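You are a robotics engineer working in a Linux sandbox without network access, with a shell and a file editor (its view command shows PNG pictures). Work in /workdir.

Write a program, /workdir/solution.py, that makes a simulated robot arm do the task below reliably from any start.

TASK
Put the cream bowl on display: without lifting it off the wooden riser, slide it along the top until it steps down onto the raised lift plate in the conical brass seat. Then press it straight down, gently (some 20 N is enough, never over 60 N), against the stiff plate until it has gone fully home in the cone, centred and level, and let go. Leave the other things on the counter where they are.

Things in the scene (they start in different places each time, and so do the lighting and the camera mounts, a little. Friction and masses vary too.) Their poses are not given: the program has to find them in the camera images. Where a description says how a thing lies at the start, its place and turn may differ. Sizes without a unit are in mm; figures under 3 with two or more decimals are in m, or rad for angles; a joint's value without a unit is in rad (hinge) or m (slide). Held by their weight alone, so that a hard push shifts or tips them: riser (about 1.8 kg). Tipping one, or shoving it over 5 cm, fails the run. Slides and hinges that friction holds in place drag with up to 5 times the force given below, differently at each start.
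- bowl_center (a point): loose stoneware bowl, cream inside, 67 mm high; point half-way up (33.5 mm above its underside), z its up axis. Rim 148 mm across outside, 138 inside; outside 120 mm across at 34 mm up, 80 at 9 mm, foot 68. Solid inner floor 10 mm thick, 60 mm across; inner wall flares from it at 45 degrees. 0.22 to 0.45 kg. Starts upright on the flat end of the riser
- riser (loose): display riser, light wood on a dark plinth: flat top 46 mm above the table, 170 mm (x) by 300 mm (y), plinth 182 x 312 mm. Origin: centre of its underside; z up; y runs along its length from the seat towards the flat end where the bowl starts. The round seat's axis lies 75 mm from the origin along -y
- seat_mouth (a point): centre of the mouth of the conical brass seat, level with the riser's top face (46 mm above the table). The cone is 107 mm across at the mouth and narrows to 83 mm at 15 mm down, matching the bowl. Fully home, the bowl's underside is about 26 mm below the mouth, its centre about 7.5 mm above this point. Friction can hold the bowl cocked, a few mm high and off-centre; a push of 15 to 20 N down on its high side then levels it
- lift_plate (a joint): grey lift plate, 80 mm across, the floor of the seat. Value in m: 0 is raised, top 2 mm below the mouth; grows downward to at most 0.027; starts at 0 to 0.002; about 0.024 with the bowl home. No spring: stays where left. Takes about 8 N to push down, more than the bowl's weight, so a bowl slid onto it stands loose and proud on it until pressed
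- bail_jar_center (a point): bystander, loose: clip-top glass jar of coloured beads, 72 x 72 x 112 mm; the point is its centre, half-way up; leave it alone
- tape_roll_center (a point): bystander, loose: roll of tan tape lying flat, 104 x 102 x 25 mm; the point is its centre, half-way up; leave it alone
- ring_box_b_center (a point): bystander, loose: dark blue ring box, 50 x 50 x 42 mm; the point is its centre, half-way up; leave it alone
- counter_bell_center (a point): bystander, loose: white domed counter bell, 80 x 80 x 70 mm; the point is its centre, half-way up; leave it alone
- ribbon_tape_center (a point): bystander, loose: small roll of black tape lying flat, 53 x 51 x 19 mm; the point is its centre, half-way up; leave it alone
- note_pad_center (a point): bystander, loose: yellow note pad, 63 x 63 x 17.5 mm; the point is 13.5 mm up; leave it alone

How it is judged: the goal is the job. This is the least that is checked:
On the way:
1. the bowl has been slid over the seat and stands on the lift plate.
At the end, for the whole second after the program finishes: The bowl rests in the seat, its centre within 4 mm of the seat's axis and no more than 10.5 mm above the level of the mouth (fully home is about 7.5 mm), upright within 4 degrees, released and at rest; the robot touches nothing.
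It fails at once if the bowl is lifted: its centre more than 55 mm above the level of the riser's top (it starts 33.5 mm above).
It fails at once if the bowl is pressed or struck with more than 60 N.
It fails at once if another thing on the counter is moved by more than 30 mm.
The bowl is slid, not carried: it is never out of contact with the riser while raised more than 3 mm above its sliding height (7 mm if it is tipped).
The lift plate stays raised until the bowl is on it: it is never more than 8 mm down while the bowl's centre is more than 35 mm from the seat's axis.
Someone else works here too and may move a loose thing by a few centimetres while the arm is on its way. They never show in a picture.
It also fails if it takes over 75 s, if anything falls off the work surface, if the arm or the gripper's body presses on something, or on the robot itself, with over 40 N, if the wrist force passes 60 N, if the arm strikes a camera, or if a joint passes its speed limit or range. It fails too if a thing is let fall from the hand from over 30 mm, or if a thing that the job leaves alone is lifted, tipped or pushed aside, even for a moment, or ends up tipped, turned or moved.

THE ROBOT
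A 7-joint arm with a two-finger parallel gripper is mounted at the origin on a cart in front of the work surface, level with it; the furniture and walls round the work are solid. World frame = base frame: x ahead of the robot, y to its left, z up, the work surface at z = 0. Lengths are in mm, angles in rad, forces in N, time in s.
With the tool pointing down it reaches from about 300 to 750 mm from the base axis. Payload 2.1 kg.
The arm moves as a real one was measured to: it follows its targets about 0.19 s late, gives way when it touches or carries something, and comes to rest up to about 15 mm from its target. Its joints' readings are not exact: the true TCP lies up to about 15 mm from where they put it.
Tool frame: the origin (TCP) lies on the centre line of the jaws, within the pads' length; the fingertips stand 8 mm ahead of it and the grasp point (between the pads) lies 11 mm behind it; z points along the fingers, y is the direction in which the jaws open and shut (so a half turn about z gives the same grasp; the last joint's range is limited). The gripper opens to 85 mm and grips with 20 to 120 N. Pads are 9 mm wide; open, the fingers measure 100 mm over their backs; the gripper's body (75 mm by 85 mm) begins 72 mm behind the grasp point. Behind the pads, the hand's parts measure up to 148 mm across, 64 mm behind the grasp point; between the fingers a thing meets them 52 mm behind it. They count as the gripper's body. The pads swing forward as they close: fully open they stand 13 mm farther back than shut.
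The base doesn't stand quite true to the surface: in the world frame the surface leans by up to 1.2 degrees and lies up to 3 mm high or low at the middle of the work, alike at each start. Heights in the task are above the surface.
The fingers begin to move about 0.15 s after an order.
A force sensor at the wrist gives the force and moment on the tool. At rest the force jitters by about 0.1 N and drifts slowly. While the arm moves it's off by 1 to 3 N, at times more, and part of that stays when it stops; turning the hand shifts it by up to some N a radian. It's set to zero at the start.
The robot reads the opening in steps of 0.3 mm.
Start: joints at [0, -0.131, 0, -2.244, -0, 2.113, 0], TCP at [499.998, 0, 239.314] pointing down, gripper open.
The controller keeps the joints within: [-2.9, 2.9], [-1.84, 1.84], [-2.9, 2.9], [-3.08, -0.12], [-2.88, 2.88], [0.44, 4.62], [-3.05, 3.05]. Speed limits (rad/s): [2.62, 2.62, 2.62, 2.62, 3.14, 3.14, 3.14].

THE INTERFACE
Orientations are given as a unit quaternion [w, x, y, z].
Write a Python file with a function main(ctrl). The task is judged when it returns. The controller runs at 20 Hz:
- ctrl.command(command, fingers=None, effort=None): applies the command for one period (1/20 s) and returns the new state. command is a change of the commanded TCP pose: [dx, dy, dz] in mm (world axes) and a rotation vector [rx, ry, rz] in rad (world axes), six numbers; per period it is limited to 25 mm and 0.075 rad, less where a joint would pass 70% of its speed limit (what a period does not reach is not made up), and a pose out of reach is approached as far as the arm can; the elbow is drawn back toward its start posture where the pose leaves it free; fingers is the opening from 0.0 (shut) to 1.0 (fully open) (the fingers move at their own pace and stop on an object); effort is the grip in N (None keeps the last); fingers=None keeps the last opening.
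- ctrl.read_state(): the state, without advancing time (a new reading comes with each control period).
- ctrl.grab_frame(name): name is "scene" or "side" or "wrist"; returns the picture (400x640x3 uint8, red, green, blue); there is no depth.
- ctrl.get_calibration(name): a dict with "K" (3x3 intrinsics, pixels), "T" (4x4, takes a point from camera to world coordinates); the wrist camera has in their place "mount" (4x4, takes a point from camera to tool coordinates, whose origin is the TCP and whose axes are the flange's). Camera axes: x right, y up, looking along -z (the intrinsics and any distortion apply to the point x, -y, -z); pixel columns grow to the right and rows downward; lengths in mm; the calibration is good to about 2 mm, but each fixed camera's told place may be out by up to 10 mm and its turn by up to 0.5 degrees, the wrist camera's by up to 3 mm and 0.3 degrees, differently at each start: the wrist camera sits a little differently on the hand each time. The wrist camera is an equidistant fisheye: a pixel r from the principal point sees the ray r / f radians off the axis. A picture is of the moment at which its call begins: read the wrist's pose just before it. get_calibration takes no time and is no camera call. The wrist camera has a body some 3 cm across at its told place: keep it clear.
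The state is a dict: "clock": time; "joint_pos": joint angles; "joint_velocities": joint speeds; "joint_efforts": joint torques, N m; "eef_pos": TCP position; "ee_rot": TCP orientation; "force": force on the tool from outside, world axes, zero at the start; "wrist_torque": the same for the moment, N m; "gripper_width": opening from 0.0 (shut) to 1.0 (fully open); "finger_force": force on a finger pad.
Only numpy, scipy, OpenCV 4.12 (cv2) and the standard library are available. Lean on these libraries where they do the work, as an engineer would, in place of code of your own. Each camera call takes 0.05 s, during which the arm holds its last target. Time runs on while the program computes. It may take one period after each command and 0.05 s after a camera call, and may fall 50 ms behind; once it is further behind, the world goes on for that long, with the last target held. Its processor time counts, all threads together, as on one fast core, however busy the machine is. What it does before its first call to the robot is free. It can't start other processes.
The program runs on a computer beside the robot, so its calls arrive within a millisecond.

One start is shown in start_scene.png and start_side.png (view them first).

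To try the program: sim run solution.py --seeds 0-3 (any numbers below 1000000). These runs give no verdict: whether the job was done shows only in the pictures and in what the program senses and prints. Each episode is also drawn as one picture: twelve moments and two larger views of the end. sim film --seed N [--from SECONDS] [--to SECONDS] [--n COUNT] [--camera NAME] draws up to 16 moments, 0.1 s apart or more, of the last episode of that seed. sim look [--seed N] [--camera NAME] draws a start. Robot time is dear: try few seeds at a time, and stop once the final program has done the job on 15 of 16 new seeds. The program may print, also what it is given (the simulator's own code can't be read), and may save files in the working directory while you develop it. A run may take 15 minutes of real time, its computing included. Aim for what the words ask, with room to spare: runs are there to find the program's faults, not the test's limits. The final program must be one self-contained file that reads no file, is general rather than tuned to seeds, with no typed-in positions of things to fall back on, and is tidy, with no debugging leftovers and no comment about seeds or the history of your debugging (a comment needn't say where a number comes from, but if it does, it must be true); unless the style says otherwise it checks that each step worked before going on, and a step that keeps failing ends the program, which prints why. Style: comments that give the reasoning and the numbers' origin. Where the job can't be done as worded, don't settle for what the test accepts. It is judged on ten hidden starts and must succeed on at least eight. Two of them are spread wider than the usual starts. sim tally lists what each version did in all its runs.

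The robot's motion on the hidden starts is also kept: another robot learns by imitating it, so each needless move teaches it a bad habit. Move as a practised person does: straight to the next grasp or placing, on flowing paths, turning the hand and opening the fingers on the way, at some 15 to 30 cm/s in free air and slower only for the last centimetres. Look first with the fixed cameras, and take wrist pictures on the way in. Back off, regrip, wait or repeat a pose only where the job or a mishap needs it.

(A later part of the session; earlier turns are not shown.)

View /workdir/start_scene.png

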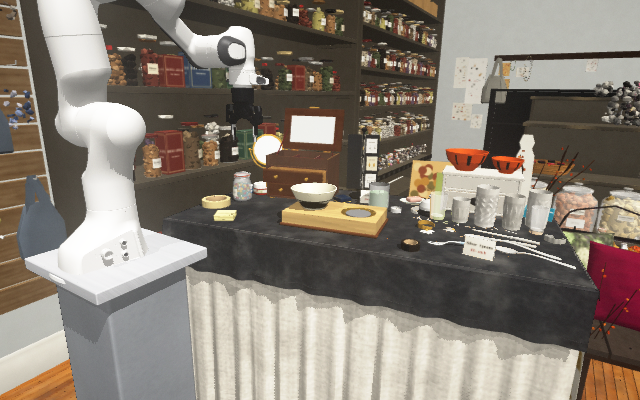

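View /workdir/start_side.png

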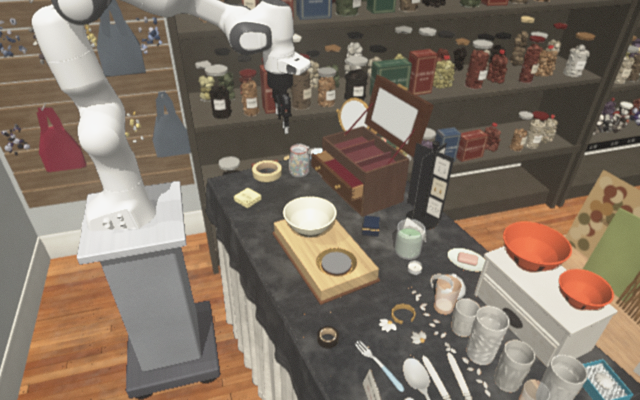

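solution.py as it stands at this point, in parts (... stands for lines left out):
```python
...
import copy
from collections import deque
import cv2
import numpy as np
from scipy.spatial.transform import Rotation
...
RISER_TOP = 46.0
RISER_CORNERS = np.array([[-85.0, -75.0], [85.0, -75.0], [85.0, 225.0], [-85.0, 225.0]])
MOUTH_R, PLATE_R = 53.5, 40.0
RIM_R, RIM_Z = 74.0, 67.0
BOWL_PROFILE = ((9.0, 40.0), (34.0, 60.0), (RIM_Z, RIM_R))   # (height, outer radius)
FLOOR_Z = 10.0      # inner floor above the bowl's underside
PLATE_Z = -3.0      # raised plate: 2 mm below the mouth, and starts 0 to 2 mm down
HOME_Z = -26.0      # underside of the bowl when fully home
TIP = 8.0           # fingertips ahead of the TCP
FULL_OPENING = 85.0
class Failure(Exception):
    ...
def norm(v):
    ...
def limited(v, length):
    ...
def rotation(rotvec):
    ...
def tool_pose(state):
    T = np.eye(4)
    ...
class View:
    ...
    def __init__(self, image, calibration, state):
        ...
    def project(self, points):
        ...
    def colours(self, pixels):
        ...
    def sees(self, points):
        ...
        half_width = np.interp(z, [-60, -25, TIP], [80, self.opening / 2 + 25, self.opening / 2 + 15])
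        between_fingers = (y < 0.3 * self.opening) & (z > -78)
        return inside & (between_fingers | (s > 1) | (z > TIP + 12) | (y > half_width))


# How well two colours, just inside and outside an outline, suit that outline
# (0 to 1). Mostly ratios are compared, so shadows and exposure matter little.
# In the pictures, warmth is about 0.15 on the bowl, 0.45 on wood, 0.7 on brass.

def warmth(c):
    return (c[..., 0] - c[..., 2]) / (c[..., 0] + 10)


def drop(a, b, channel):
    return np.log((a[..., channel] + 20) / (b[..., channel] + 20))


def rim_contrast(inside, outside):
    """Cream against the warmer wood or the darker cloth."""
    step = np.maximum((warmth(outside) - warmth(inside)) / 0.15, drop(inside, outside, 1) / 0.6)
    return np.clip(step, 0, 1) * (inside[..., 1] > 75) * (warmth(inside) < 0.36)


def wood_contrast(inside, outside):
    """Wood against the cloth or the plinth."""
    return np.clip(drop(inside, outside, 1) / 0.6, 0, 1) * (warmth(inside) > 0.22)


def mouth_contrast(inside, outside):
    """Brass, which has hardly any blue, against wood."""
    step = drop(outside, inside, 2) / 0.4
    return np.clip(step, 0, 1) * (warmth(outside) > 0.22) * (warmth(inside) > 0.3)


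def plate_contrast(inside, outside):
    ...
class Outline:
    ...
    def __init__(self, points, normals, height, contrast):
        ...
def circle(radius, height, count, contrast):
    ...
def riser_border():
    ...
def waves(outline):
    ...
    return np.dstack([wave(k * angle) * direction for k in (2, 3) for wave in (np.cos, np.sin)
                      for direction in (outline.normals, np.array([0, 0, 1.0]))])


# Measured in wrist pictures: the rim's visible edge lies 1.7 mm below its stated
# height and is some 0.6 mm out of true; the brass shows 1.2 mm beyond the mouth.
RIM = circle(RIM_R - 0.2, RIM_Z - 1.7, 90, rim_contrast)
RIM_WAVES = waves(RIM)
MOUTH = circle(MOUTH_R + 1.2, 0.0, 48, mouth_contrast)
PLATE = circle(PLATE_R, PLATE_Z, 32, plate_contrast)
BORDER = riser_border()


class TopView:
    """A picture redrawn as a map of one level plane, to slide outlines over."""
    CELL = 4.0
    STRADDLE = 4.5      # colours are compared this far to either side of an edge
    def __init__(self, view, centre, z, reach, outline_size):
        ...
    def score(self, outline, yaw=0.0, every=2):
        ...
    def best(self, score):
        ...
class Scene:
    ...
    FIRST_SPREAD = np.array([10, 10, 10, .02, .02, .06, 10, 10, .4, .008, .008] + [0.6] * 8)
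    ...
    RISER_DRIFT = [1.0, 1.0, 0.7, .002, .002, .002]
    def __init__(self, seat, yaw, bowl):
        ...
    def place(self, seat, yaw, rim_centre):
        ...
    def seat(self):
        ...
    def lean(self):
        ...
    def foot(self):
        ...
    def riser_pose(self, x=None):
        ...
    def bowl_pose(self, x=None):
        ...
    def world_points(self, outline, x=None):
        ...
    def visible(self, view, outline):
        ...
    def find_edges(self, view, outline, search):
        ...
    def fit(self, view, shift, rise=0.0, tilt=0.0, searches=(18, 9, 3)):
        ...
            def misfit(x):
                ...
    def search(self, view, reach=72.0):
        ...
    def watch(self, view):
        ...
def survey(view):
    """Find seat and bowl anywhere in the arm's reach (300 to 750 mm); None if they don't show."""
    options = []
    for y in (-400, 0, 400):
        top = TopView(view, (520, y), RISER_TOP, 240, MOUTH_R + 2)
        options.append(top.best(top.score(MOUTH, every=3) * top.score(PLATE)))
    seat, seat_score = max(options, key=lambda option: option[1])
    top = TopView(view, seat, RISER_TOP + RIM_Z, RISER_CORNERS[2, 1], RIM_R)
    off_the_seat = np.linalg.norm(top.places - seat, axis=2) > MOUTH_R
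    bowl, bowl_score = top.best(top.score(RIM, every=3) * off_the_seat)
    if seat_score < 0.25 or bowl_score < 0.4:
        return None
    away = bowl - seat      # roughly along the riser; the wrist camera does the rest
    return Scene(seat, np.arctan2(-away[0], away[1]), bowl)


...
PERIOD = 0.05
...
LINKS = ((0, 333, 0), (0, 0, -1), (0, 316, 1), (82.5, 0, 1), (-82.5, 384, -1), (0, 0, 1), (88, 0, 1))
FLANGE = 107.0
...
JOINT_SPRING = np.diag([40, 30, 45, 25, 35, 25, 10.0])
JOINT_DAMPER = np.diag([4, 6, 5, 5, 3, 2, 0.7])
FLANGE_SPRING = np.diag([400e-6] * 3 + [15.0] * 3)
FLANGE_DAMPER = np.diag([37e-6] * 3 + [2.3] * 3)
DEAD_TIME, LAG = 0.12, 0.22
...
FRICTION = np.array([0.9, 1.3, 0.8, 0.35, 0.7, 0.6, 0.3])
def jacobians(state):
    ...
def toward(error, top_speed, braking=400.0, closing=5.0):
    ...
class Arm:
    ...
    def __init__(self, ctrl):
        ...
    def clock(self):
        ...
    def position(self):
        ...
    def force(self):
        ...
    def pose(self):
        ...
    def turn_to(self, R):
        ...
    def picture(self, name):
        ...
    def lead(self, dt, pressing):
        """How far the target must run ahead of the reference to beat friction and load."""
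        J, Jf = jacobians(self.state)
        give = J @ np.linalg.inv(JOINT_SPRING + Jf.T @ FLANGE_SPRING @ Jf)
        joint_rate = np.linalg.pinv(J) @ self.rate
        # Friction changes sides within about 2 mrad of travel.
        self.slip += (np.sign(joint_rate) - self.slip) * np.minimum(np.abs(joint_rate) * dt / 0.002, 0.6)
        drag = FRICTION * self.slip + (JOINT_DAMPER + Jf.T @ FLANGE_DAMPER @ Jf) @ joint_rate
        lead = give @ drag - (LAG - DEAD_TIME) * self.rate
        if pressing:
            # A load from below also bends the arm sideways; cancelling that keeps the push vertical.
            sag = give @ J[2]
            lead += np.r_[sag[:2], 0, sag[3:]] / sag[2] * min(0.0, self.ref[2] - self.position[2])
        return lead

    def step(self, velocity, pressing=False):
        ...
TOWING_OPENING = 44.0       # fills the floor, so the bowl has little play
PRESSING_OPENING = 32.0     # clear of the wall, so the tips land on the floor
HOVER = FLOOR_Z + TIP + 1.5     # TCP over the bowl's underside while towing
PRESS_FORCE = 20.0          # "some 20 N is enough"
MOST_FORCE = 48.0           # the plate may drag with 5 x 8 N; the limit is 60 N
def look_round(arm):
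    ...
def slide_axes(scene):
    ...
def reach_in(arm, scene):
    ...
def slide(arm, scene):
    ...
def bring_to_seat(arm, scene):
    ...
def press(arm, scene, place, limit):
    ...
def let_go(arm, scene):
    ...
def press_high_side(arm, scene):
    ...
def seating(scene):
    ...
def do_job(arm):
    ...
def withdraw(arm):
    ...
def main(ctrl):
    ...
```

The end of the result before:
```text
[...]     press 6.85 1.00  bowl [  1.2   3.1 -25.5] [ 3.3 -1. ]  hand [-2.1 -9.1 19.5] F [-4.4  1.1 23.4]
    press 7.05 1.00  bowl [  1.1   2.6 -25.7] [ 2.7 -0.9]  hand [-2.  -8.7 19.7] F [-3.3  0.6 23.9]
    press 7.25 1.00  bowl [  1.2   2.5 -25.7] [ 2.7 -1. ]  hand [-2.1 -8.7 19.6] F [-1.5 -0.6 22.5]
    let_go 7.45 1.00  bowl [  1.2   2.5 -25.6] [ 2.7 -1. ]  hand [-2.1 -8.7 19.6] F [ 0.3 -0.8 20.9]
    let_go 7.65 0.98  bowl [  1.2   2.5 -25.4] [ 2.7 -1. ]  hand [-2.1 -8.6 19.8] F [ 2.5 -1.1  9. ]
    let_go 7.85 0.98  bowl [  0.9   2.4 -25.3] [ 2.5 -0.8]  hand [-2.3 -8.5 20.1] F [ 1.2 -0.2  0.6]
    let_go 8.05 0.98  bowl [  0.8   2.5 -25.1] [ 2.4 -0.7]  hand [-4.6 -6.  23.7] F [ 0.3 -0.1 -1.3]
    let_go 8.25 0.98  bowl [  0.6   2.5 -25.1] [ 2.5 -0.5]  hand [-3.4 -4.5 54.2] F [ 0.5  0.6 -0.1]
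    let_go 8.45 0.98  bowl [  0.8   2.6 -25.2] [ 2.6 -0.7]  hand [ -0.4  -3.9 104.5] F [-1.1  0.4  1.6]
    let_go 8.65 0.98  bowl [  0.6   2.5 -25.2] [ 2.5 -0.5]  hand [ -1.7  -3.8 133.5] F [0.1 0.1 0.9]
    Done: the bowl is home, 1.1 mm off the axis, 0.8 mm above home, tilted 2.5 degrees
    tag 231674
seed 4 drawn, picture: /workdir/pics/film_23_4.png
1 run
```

```bash
cd /workdir; for o in "11,0" "0,9"; do cat > inj.py <<E

_foot=Scene.foot.fget
Scene.foot=property(lambda s:_foot(s)-np.array([$o]))
E
cat solution.py inj.py logp.py rec.py | sed 's/tilt < 3.0/tilt < 1.5/'> inject.py; sim run inject.py --seeds 4 | grep -v -E 'watch|slide |press [456]' | sed -E 's/seat \[[^]]*\]//;s/foot \[[^]]*\]//' | awk 'NR<4||NR%2||/Done|Stop/'; done
```

```text
seed 4: ran (13.55 s)
  peaks (forces smoothed over 0.04 s; joint_speed as a share of its limit): {'wrist_N': 19.26, 'joint_speed': 0.17}
  printed:
    let_go 7.25 0.98  bowl [  2.5   1.6 -26.3] [ 3.1 -2.4]  hand [-0.  -8.6 19.7] F [1.3 0.6 3.1]
    let_go 7.65 0.98  bowl [  1.5   1.7 -26.3] [ 2.9 -1.4]  hand [ 2.5 -9.1 37.1] F [ 0.   1.7 -1.1]
    let_go 8.05 0.98  bowl [  2.    2.4 -25.9] [ 3. -2.]  hand [  1.5  -5.8 125.2] F [ 0.3 -0.2  1.8]
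    press_h 8.45 1.00  bowl [  2.2   2.3 -25.9] [ 2.9 -1.9]  hand [  2.9   1.3 121.4] F [-1.1  0.1  1.2]
    press_h 8.85 1.00  bowl [  1.9   2.3 -25. ] [ 2.6 -1.6]  hand [12.8 16.8 63.4] F [-0.2  0.9 -0.3]
    press_h 9.25 1.00  bowl [  2.    2.4 -24.9] [ 2.6 -1.8]  hand [11.2 18.5 31. ] F [ 0.2 -0.1 -0.1]
    press 9.65 1.00  bowl [  2.1   2.2 -25.1] [ 2.3 -1.9]  hand [11.7 18.8 27.3] F [ 0.1 -0.3  0.6]
    press 10.05 0.94  bowl [  1.6   0.7 -25.2] [ 0.5 -1.2]  hand [11.6 19.2 20.2] F [-1.6 -1.3  7.2]
    press 10.45 0.98  bowl [  0.8  -0.2 -25.5] [-0.4 -0.4]  hand [11.8 19.7 19.4] F [-0.9 -1.5 13.5]
    press 10.85 1.00  bowl [  0.6  -0.3 -25.5] [-0.5 -0.2]  hand [11.9 19.6 19. ] F [-0.8 -0.9 17.6]
    let_go 11.25 0.98  bowl [  0.2  -0.8 -25.6] [-1.1  0.2]  hand [12.1 19.7 19.3] F [ 1.4 -0.4  8.7]
    let_go 11.65 0.96  bowl [  0.   -0.7 -25.4] [-1.1  0.4]  hand [10.8 19.1 25.6] F [ 0.6  0.3 -1.9]
    let_go 12.05 0.98  bowl [  0.1  -0.2 -24.9] [-0.9  0.6]  hand [ 12.1  21.1 106.9] F [-0.2 -0.7  1.3]
    Done: the bowl is home, 0.4 mm off the axis, 1.1 mm above home, tilted 1.5 degrees
seed 4 drawn, picture: /workdir/pics/film_24_4.png
seed 4: ran (14.02 s, 0.07 s of it while the program computed)
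  peaks (forces smoothed over 0.04 s; joint_speed as a share of its limit): {'wrist_N': 24.81, 'joint_speed': 0.16}
  printed:
    press 7.25 1.00  bowl [  1.2   2.5 -25.7] [ 2.7 -1. ]  hand [-2.1 -8.7 19.6] F [-1.5 -0.6 22.5]
    let_go 7.65 0.98  bowl [  1.2   2.5 -25.4] [ 2.7 -1. ]  hand [-2.1 -8.6 19.8] F [ 2.5 -1.1  9. ]
    let_go 8.05 0.98  bowl [  0.8   2.5 -25.1] [ 2.4 -0.7]  hand [-4.6 -6.  23.7] F [ 0.3 -0.1 -1.3]
    let_go 8.45 0.98  bowl [  0.8   2.6 -25.2] [ 2.6 -0.7]  hand [ -0.4  -3.9 104.5] F [-1.1  0.4  1.6]
    press_h 8.85 0.98  bowl [  0.7   2.4 -25.1] [ 2.3 -0.5]  hand [ -4.1  -4.1 132.9] F [-0.5  0.   0.8]
    press_h 9.25 0.98  bowl [  0.8   2.6 -25.2] [ 2.4 -0.5]  hand [ 4.4 12.9 92.1] F [ 1.  -0.5 -0.3]
    press_h 9.65 0.96  bowl [  0.8   2.8 -25. ] [ 2.4 -0.5]  hand [ 3.3 22.2 39.2] F [-0.1 -0.3 -0.1]
    press 10.05 0.93  bowl [  0.8   2.7 -25.1] [ 2.4 -0.6]  hand [ 3.6 21.5 29.7] F [-0.5  0.1  0.3]
    press 10.45 0.93  bowl [  1.    2.5 -25. ] [ 2.  -0.6]  hand [ 2.7 21.4 20. ] F [-1.7 -0.8  4.2]
    press 10.85 0.98  bowl [  1.2   0.7 -25.4] [ 0.  -0.8]  hand [ 2.8 21.9 19.5] F [-1.6 -0.4 11.2]
    press 11.25 0.98  bowl [  1.    0.3 -25.4] [-0.3 -0.6]  hand [ 2.9 21.9 19.4] F [-0.7 -0.6 16.6]
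    let_go 11.65 1.00  bowl [  0.9   0.3 -25.5] [-0.3 -0.4]  hand [ 3.  21.9 19.4] F [-0.1 -1.3 16.9]
    let_go 12.05 0.93  bowl [  0.3   0.1 -25.1] [-0.6  0.2]  hand [ 1.6 22.3 19.3] F [ 0.3 -0.9 -0.6]
    let_go 12.45 0.96  bowl [ -0.1   0.2 -24.7] [-0.6  0.7]  hand [ 2.  23.2 69.3] F [ 0.1 -0.2 -0.3]
    Done: the bowl is home, 0.5 mm off the axis, 1.1 mm above home, tilted 1.2 degrees
seed 4 drawn, picture: /workdir/pics/film_25_4.png
```

```bash
cd /workdir; cat > t12.py <<'E'
from solution import *
import pickle,glob,time
np.set_printoptions(precision=1,suppress=True,linewidth=250)
rng=np.random.default_rng(0)
from collections import Counter
C=Counter();tm=[]
for f in sorted(glob.glob('d/r*.pkl')):
  F=[l for l in pickle.load(open(f,'rb')) if l[0]=='f'];sc=survey(View(F[0][2],F[0][4],F[0][3]))
  for l in F[1:11]:
    v=View(l[2],l[4],l[3]);sc.watch(v)
    for k in range(9):
      s=copy.deepcopy(sc);a=rng.uniform(0,6.3);d=rng.uniform(10,50)*np.array([np.cos(a),np.sin(a)]);R=s.riser_pose()[0][:2,:2]
      if k%3==0: s.x[6:8]+=d
      if k%3==1: s.x[:2]+=d;s.x[5]+=rng.uniform(-.2,.2)
      if k%3==2: s.x[:2]+=R@d;s.x[6:8]-=d
      t=time.process_time();ok=s.watch(v);tm.append(time.process_time()-t)
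      e=max(norm(s.x[:3]-sc.x[:3]),norm(s.x[6:8]-sc.x[6:8]));r='lost' if not ok else 'ok' if e<8 else 'WRONG';C[r]+=1
      if r!='ok':print(f,round(l[3]['clock'],1),k%3,d,r,round(e))
print(C,np.max(tm),np.mean(tm))
for f in sorted(glob.glob('d/p*.pkl')):
  d=pickle.load(open(f,'rb'));ref=None;o=[]
  for g in ([1,1,1],[.65]*3,[1.25]*3,[1.05,1,.85],[.92,1,1.1]):
    im=lambda n:np.uint8(np.clip(d[n]*np.array(g),0,255))
    s=survey(View(im('side'),d['side_c'],d['s']));v=View(im('wrist'),d['wrist_c'],d['s'])
    ok=s and s.watch(v)
    if ref is None: ref=s.x.copy()
    o.append(round(norm((s.x-ref)[[0,1,6,7]])) if ok else ('nosurvey' if not s else 'nowatch'))
  s=survey(View(d['wrist'],d['wrist_c'],d['s']));print(o,s and (s.x-ref)[[0,1]])
E
OMP_NUM_THREADS=1 python3 t12.py
```

```text
Counter({'ok': 540}) 0.026584420000000053 0.02193177555370372
[0, 0, 1, 0, 0] None
[0, 0, 1, 0, 0] [-1.9 -7.2]
[0, 0, 1, 0, 1] [ 1.2 -2.3]
[0, 0, 'nosurvey', 0, 'nosurvey'] [ 0.1 -5. ]
[0, 0, 'nosurvey', 0, 'nosurvey'] None
[0, 0, 'nosurvey', 1, 'nosurvey'] None
[0, 0, 2, 0, 1] [ 3.5 -4.7]
[0, 0, 1, 0, 1] [-3.2 -3.7]
[0, 0, 1, 1, 1] None
[0, 0, 1, 0, 1] [-1.2 -8.6]
[0, 0, 1, 0, 0] None
[0, 0, 0, 0, 0] [ 1.6 -3.2]
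```

```bash
cd /workdir; python3 - <<'E'
s=open('solution.py').read()
s=s.replace("(warmth(outside) > 0.22) * (warmth(inside) > 0.3)","(warmth(outside) > 0.05) * (warmth(inside) > 0.2)").replace("0, 1) * (warmth(inside) > 0.22)","0, 1) * (warmth(inside) > 0.15)")
open('solution.py','w').write(s)
E
cat > t13.py <<'E'
from solution import *
import pickle,glob
for f in sorted(glob.glob('d/p*.pkl')):
  d=pickle.load(open(f,'rb'));o=[];ref=None
  for g in ([1,1,1],[.65]*3,[1.25]*3,[1.05,1,.85],[.92,1,1.1]):
    v=View(np.uint8(np.clip(d['side']*np.array(g),0,255)),d['side_c'],d['s'])
    S=[];P=[]
    for y in (-400,0,400):
      t=TopView(v,(520,y),46,240,56);S.append(t.score(MOUTH,every=3)*t.score(PLATE));P.append(t.places)
    S=np.vstack(S);P=np.vstack(P)
    if ref is None: ref=P.reshape(-1,2)[S.argmax()]
    n=np.linalg.norm(P-ref,axis=2)<25
    t=TopView(v,ref,113,225,74);B=t.score(RIM,every=3)*(np.linalg.norm(t.places-ref,axis=2)>53.5)
    if g==[1,1,1]: rb=t.best(B)[0]
    m=np.linalg.norm(t.places-rb,axis=2)<30
    o.append('%.2f/%.2f %.2f/%.2f'%(S[n].max(),S[~n].max(),B[m].max(),B[~m].max()))
  print(' | '.join(o))
E
python3 t13.py;OMP_NUM_THREADS=1 python3 t12.py
```

```text
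0.78/0.06 0.91/0.34 | 0.75/0.04 0.91/0.29 | 0.80/0.07 0.98/0.49 | 0.73/0.07 0.85/0.32 | 0.82/0.06 0.94/0.46
0.57/0.04 0.74/0.35 | 0.53/0.03 0.73/0.24 | 0.59/0.04 0.95/0.39 | 0.46/0.06 0.41/0.28 | 0.63/0.04 0.79/0.41
0.67/0.05 0.76/0.43 | 0.66/0.04 0.74/0.37 | 0.69/0.06 0.81/0.48 | 0.63/0.05 0.72/0.28 | 0.70/0.05 0.78/0.51
0.74/0.05 0.63/0.41 | 0.72/0.04 0.61/0.40 | 0.74/0.06 0.67/0.50 | 0.71/0.10 0.61/0.35 | 0.75/0.05 0.65/0.50
0.70/0.05 0.95/0.41 | 0.68/0.05 0.94/0.38 | 0.71/0.05 0.95/0.44 | 0.67/0.07 0.91/0.31 | 0.72/0.04 0.97/0.49
0.58/0.05 0.72/0.41 | 0.43/0.05 0.71/0.35 | 0.63/0.09 0.78/0.42 | 0.56/0.07 0.70/0.35 | 0.60/0.04 0.74/0.48
0.78/0.06 0.81/0.45 | 0.75/0.04 0.79/0.40 | 0.79/0.09 0.84/0.48 | 0.70/0.07 0.79/0.44 | 0.86/0.05 0.82/0.48
0.84/0.05 0.91/0.48 | 0.80/0.04 0.91/0.39 | 0.85/0.06 0.89/0.50 | 0.78/0.08 0.88/0.47 | 0.87/0.04 0.93/0.49
0.81/0.04 0.85/0.42 | 0.79/0.03 0.83/0.41 | 0.82/0.06 0.79/0.49 | 0.78/0.07 0.81/0.36 | 0.84/0.04 0.84/0.47
0.83/0.05 0.86/0.38 | 0.81/0.03 0.84/0.37 | 0.85/0.07 0.92/0.43 | 0.80/0.08 0.85/0.35 | 0.86/0.05 0.86/0.44
0.68/0.05 0.85/0.36 | 0.66/0.04 0.84/0.33 | 0.70/0.06 0.85/0.42 | 0.61/0.06 0.69/0.29 | 0.73/0.04 0.86/0.45
0.73/0.05 0.78/0.38 | 0.71/0.03 0.76/0.38 | 0.75/0.06 0.83/0.46 | 0.66/0.07 0.72/0.29 | 0.80/0.05 0.78/0.45
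Counter({'ok': 540}) 0.025026108999998797 0.02213488915185181
[0, 0, 1, 0, 0] None
[0, 0, 1, 0, 0] [-1.9 -7.2]
[0, 0, 2, 0, 2] [ 1.2 -2.3]
[0, 0, 0, 0, 0] [ 0.1 -5. ]
[0, 0, 1, 0, 0] None
[0, 1, 0, 0, 1] None
[0, 0, 1, 0, 0] [-0.5 -4.7]
[0, 0, 2, 0, 0] [-3.2 -3.7]
[0, 0, 1, 1, 0] None
[0, 0, 0, 0, 0] [-1.2 -8.6]
[0, 0, 1, 0, 0] None
[0, 0, 0, 0, 0] [ 1.6 -3.2]
```

```bash
cd /workdir; python3 - <<'E'
s=open('solution.py').read()
s=s.replace('''def rim_contrast(inside, outside):''','''def is_cream(c):
    return (c[..., 1] > 75) & (warmth(c) < 0.36)


def rim_contrast(inside, outside):''').replace("np.clip(step, 0, 1) * (inside[..., 1] > 75) * (warmth(inside) < 0.36)","np.clip(step, 0, 1) * is_cream(inside)")
s=s.replace("RIM_WAVES = waves(RIM)\n","RIM_WAVES = waves(RIM)\n# No edge, but a ring that is cream all round only in the bowl.\nINSIDE = circle(0.7 * RIM_R, RIM_Z, 32, lambda inside, outside: is_cream(inside) & is_cream(outside))\n")
s=s.replace("top.score(RIM, every=3) * off_the_seat","top.score(RIM, every=3) * top.score(INSIDE) * off_the_seat").replace("seat_score < 0.25 or bowl_score < 0.4","seat_score < 0.2 or bowl_score < 0.3")
s=s.replace("    away = bowl - seat ","    away = bowl - seat ").replace("    if seat_score < 0.2 or","    # In the side camera the real things score above 0.5, clutter under 0.1 as a seat.\n    if seat_score < 0.2 or")
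open('solution.py','w').write(s)
E
sed -i 's/B=t.score(RIM,every=3)/B=t.score(RIM,every=3)*t.score(INSIDE)/' t13.py; python3 t13.py; sim run solution.py --seeds 100-107
```

```text
0.78/0.06 0.91/0.29 | 0.75/0.04 0.91/0.25 | 0.80/0.07 0.98/0.43 | 0.73/0.07 0.71/0.24 | 0.82/0.06 0.94/0.43
0.57/0.04 0.74/0.32 | 0.53/0.03 0.73/0.23 | 0.59/0.04 0.95/0.35 | 0.46/0.06 0.31/0.28 | 0.63/0.04 0.79/0.41
0.67/0.05 0.76/0.39 | 0.66/0.04 0.74/0.37 | 0.69/0.06 0.81/0.42 | 0.63/0.05 0.49/0.25 | 0.70/0.05 0.78/0.48
0.74/0.05 0.63/0.38 | 0.72/0.04 0.61/0.31 | 0.74/0.06 0.67/0.49 | 0.71/0.10 0.61/0.33 | 0.75/0.05 0.65/0.44
0.70/0.05 0.95/0.39 | 0.68/0.05 0.94/0.34 | 0.71/0.05 0.95/0.41 | 0.67/0.07 0.91/0.30 | 0.72/0.04 0.97/0.49
0.58/0.05 0.72/0.37 | 0.43/0.05 0.71/0.35 | 0.63/0.09 0.78/0.42 | 0.56/0.07 0.70/0.33 | 0.60/0.04 0.74/0.45
0.78/0.06 0.81/0.40 | 0.75/0.04 0.79/0.23 | 0.79/0.09 0.84/0.48 | 0.70/0.07 0.64/0.36 | 0.86/0.05 0.82/0.44
0.84/0.05 0.91/0.45 | 0.80/0.04 0.91/0.30 | 0.85/0.06 0.89/0.49 | 0.78/0.08 0.88/0.44 | 0.87/0.04 0.93/0.47
0.81/0.04 0.85/0.42 | 0.79/0.03 0.83/0.39 | 0.82/0.06 0.79/0.41 | 0.78/0.07 0.81/0.34 | 0.84/0.04 0.84/0.47
0.83/0.05 0.86/0.36 | 0.81/0.03 0.84/0.21 | 0.85/0.07 0.92/0.39 | 0.80/0.08 0.85/0.35 | 0.86/0.05 0.86/0.43
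0.68/0.05 0.85/0.33 | 0.66/0.04 0.84/0.29 | 0.70/0.06 0.85/0.36 | 0.61/0.06 0.34/0.28 | 0.73/0.04 0.86/0.45
0.73/0.05 0.78/0.38 | 0.71/0.03 0.76/0.38 | 0.75/0.06 0.83/0.40 | 0.66/0.07 0.57/0.29 | 0.80/0.05 0.78/0.42
seed 100: ran (9.0 s, 0.05 s of it while the program computed)
  peaks (forces smoothed over 0.04 s; joint_speed as a share of its limit): {'wrist_N': 18.77, 'joint_speed': 0.17}
  printed:
    Done: the bowl is home, 1.1 mm off the axis, -0.1 mm above home, tilted 1.9 degrees
seed 101: ran (8.35 s)
  peaks (forces smoothed over 0.04 s; joint_speed as a share of its limit): {'wrist_N': 20.17, 'joint_speed': 0.2}
  printed:
    Done: the bowl is home, 0.4 mm off the axis, 0.3 mm above home, tilted 0.1 degrees
seed 102: ran (9.4 s, 0.05 s of it while the program computed)
  peaks (forces smoothed over 0.04 s; joint_speed as a share of its limit): {'wrist_N': 19.45, 'joint_speed': 0.17}
  printed:
    Done: the bowl is home, 0.2 mm off the axis, 0.6 mm above home, tilted 0.6 degrees
seed 103: ran (8.55 s)
  peaks (forces smoothed over 0.04 s; joint_speed as a share of its limit): {'wrist_N': 19.37, 'joint_speed': 0.22}
  printed:
    Done: the bowl is home, 0.2 mm off the axis, 0.1 mm above home, tilted 0.2 degrees
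seed 104: ran (8.95 s)
  peaks (forces smoothed over 0.04 s; joint_speed as a share of its limit): {'wrist_N': 19.2, 'joint_speed': 0.17}
  printed:
    Done: the bowl is home, 0.1 mm off the axis, -0.1 mm above home, tilted 0.7 degrees
seed 105: ran (8.55 s)
  peaks (forces smoothed over 0.04 s; joint_speed as a share of its limit): {'wrist_N': 19.52, 'joint_speed': 0.19}
  printed:
    Done: the bowl is home, 0.4 mm off the axis, 0.1 mm above home, tilted 0.7 degrees
seed 106: ran (9.35 s)
  peaks (forces smoothed over 0.04 s; joint_speed as a share of its limit): {'wrist_N': 18.44, 'joint_speed': 0.21}
  printed:
    Done: the bowl is home, 0.4 mm off the axis, 0.5 mm above home, tilted 0.4 degrees
seed 107: ran (8.8 s, 0.05 s of it while the program computed)
  peaks (forces smoothed over 0.04 s; joint_speed as a share of its limit): {'wrist_N': 19.32, 'joint_speed': 0.26}
  printed:
    Done: the bowl is home, 0.6 mm off the axis, -0.6 mm above home, tilted 0.7 degrees
seed 100 drawn, picture: /workdir/pics/film_33_100.png
seed 101 drawn, picture: /workdir/pics/film_33_101.png
seed 102 drawn, picture: /workdir/pics/film_33_102.png
seed 103 drawn, picture: /workdir/pics/film_33_103.png
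seed 104 drawn, picture: /workdir/pics/film_33_104.png
seed 105 drawn, picture: /workdir/pics/film_33_105.png
seed 106 drawn, picture: /workdir/pics/film_33_106.png
seed 107 drawn, picture: /workdir/pics/film_33_107.png
8 run
```

View /workdir/pics/film_33_100.png

```bash
cd /workdir; sim run solution.py --seeds 108-115 | grep -v -E 'printed|drawn'; python3 - <<'E'
from solution import *
import pickle,glob
for f in glob.glob('d/r*.pkl'):
  F=[l for l in pickle.load(open(f,'rb')) if l[0]=='f'];sc=survey(View(F[0][2],F[0][4],F[0][3]))
  for l in F[1:7]: v=View(l[2],l[4],l[3]);sc.watch(v)
  o=[]
  for O,R,g in((RIM,sc.bowl_pose(),-8),(MOUTH,sc.riser_pose(),8),(MOUTH,sc.riser_pose(),-5)):
    P=((O.points+g*O.normals)@R[0].T+R[1])[sc.visible(v,O)];o.append(np.median(warmth(v.colours(v.project(P)[None]))))
  print(np.round(o,2))
E
```

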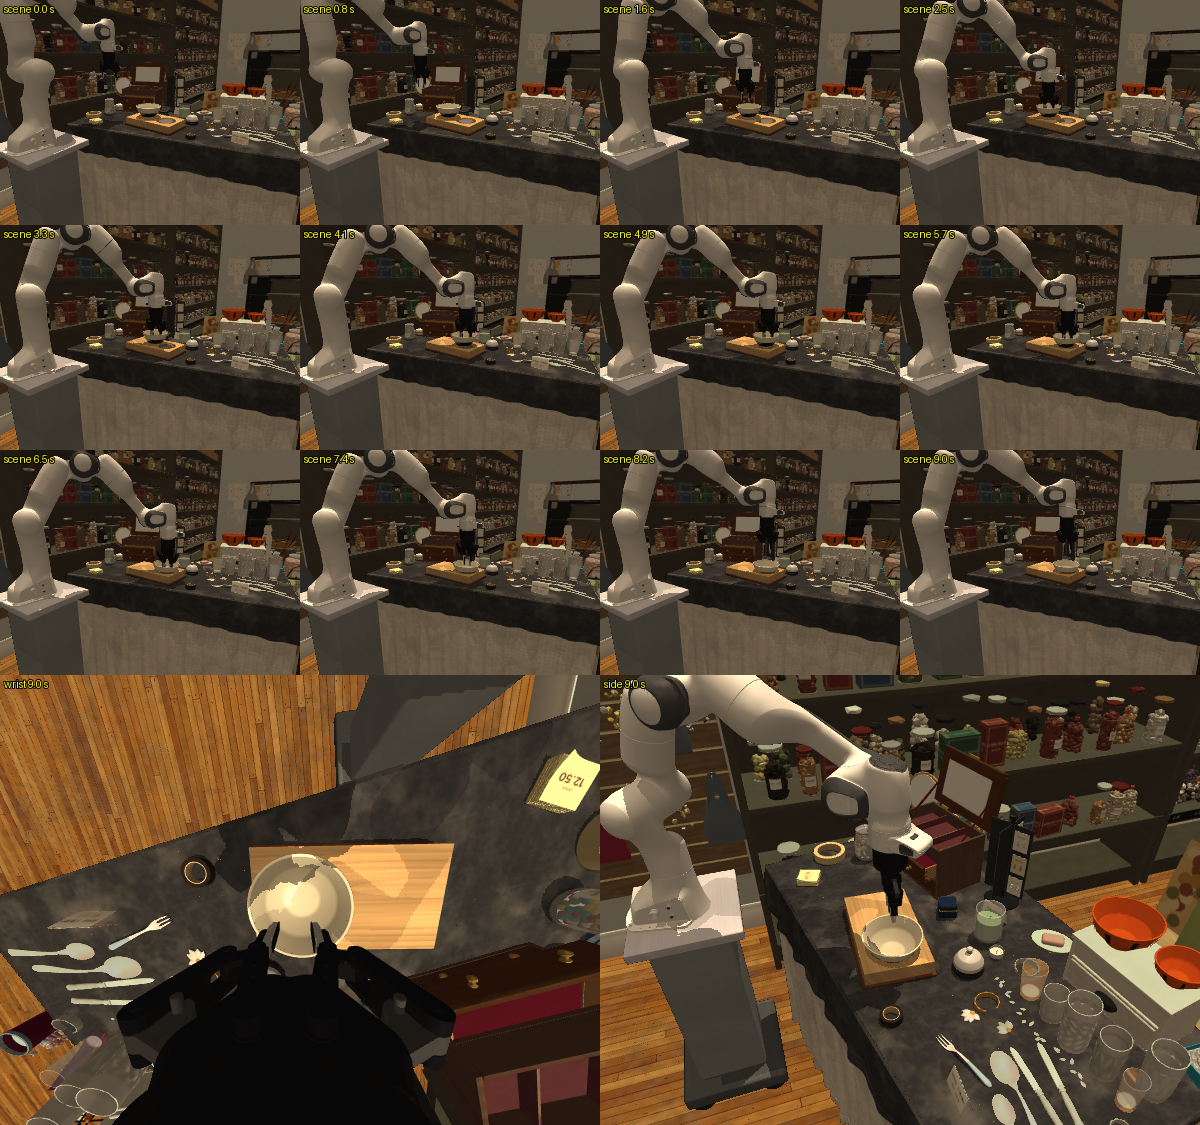

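```text
seed 108: ran (8.95 s)
  peaks (forces smoothed over 0.04 s; joint_speed as a share of its limit): {'wrist_N': 19.19, 'joint_speed': 0.2}
    Done: the bowl is home, 0.3 mm off the axis, -0.6 mm above home, tilted 0.6 degrees
seed 109: ran (8.95 s)
  peaks (forces smoothed over 0.04 s; joint_speed as a share of its limit): {'wrist_N': 18.64, 'joint_speed': 0.19}
    Done: the bowl is home, 0.5 mm off the axis, 0.0 mm above home, tilted 0.1 degrees
seed 110: ran (8.8 s, 0.05 s of it while the program computed)
  peaks (forces smoothed over 0.04 s; joint_speed as a share of its limit): {'wrist_N': 18.4, 'joint_speed': 0.2}
    Done: the bowl is home, 0.2 mm off the axis, -0.1 mm above home, tilted 0.6 degrees
seed 111: ran (9.35 s)
  peaks (forces smoothed over 0.04 s; joint_speed as a share of its limit): {'wrist_N': 18.64, 'joint_speed': 0.22}
    Done: the bowl is home, 0.5 mm off the axis, 0.3 mm above home, tilted 0.7 degrees
seed 112: ran (8.75 s)
  peaks (forces smoothed over 0.04 s; joint_speed as a share of its limit): {'wrist_N': 18.65, 'joint_speed': 0.18}
    Done: the bowl is home, 0.5 mm off the axis, -0.0 mm above home, tilted 1.7 degrees
seed 113: ran (9.55 s)
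  peaks (forces smoothed over 0.04 s; joint_speed as a share of its limit): {'wrist_N': 18.68, 'joint_speed': 0.22}
    Done: the bowl is home, 0.8 mm off the axis, -0.1 mm above home, tilted 1.3 degrees
seed 114: ran (8.75 s)
  peaks (forces smoothed over 0.04 s; joint_speed as a share of its limit): {'wrist_N': 18.9, 'joint_speed': 0.27}
    Done: the bowl is home, 0.6 mm off the axis, -0.7 mm above home, tilted 0.8 degrees
seed 115: ran (8.95 s)
  peaks (forces smoothed over 0.04 s; joint_speed as a share of its limit): {'wrist_N': 18.28, 'joint_speed': 0.26}
    Done: the bowl is home, 0.4 mm off the axis, 0.2 mm above home, tilted 0.7 degrees
8 run
[0.26 0.47 0.67]
[0.21 0.4  0.64]
[0.22 0.34 0.68]
[0.25 0.35 0.7 ]
[0.23 0.48 0.67]
[0.2  0.4  0.62]
```

```bash
cd /workdir; python3 - <<'E'
import cv2,glob,numpy as np
T=[]
for s in range(100,116):
    im=cv2.imread(sorted(glob.glob(f'pics/film_*_{s}.png'))[-1])
    a,b=im[85:145,80:210],im[85:145,680:810]
    d=cv2.resize(cv2.convertScaleAbs(cv2.absdiff(a,b),alpha=3),(450,200),interpolation=cv2.INTER_CUBIC)
    e=cv2.resize(im[840:1030,780:1030],(450,300),interpolation=cv2.INTER_CUBIC);cv2.putText(e,str(s),(5,25),0,.8,(0,255,0),2)
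    T.append(np.vstack([e,d]))
cv2.imwrite('z.png',np.vstack([np.hstack(T[i:i+4]) for i in range(0,16,4)]))
E
cp solution.py tested.py
python3 - <<'E'
import ast
s=open('/workdir/solution.py').read()
s=s.replace("about 0.15 on the bowl, 0.45 on wood, 0.7 on brass","about 0.23 on the bowl, 0.4 on wood, 0.65 on brass").replace("# Friction changes sides within about 2 mrad of travel.","# Let the friction change sides over 2 mrad of travel, so the target does not chatter.")
open('/workdir/solution.py','w').write(s);print(ast.dump(ast.parse(s))==ast.dump(ast.parse(open('/workdir/tested.py').read())))
E
sim tally
```

View /workdir/z.png

```text
True
version 1, probe.py: 12 runs, on seeds 0-11; peak wrist force 0 N, highest fall 0 mm, largest shift of a thing to be left alone 0 mm
version 2, dev.py: 1 runs, on seeds 0; peak wrist force 32 N, highest fall 0 mm, largest shift of a thing to be left alone 0 mm
version 3, dev.py: 2 runs, on seeds 0-1; peak wrist force 20 N, highest fall 0 mm, largest shift of a thing to be left alone 0 mm
version 4, dev.py: 3 runs, on seeds 1-3; peak wrist force 19 N, highest fall 0 mm, largest shift of a thing to be left alone 0 mm
version 5, dev.py: 3 runs, on seeds 2,4-5; peak wrist force 18 N, highest fall 0 mm, largest shift of a thing to be left alone 0 mm
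version 6, inject.py: 1 runs, on seeds 4; peak wrist force 20 N, highest fall 0 mm, largest shift of a thing to be left alone 0 mm
version 7, inject.py: 1 runs, on seeds 4; peak wrist force 25 N, highest fall 0 mm, largest shift of a thing to be left alone 0 mm
version 8, inject.py: 1 runs, on seeds 4; peak wrist force 19 N, highest fall 0 mm, largest shift of a thing to be left alone 0 mm
version 9, inject.py: 1 runs, on seeds 4; peak wrist force 25 N, highest fall 0 mm, largest shift of a thing to be left alone 0 mm
version 10, solution.py: 16 runs, on seeds 100-115; peak wrist force 20 N, highest fall 0 mm, largest shift of a thing to be left alone 0 mm
The program as it stands hasn't run.
```

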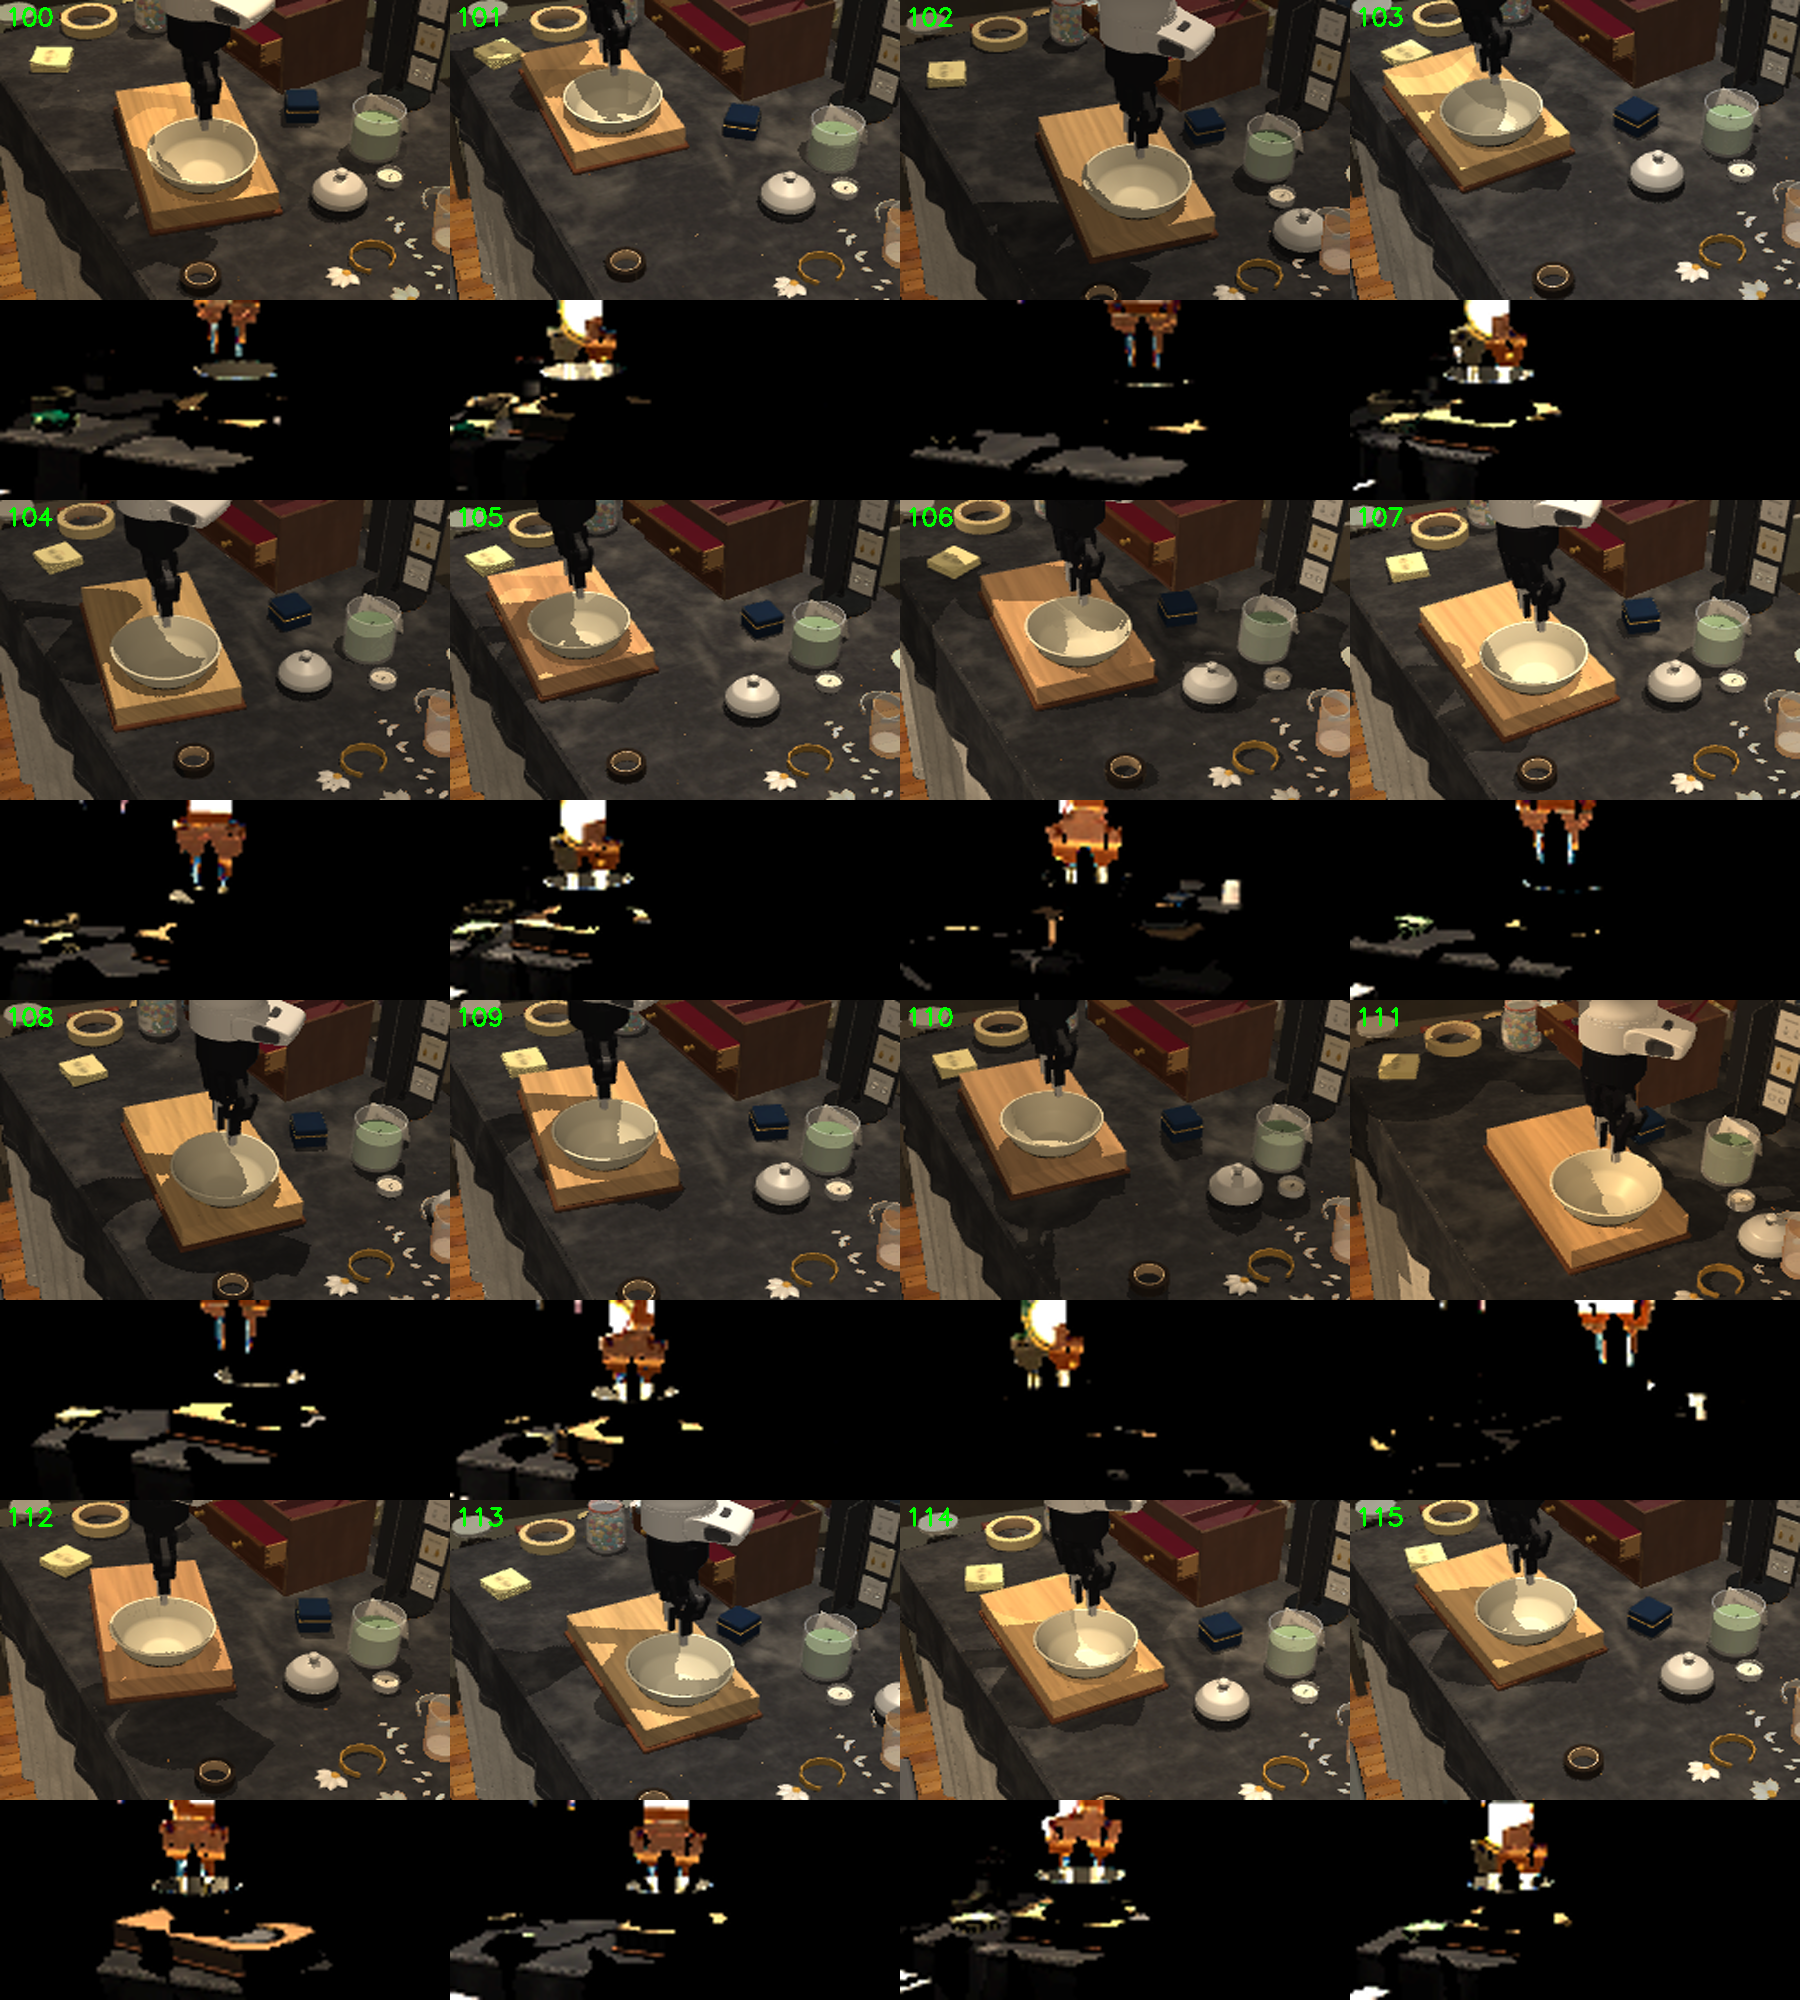

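```bash
cd /workdir; sim run solution.py --seeds 116 | grep -v drawn; rm -rf d dev.py inject.py inj.py tested.py t[0-9]*.py part_*.py logp.py rec.py probe.py mont.py fr.py z.py z.png m_*.png __pycache__; ls
```

```text
seed 116: ran (8.75 s)
  peaks (forces smoothed over 0.04 s; joint_speed as a share of its limit): {'wrist_N': 18.53, 'joint_speed': 0.24}
  printed:
    Done: the bowl is home, 0.6 mm off the axis, -0.3 mm above home, tilted 1.1 degrees
1 run
pics
solution.py
start_scene.png
start_side.png
```

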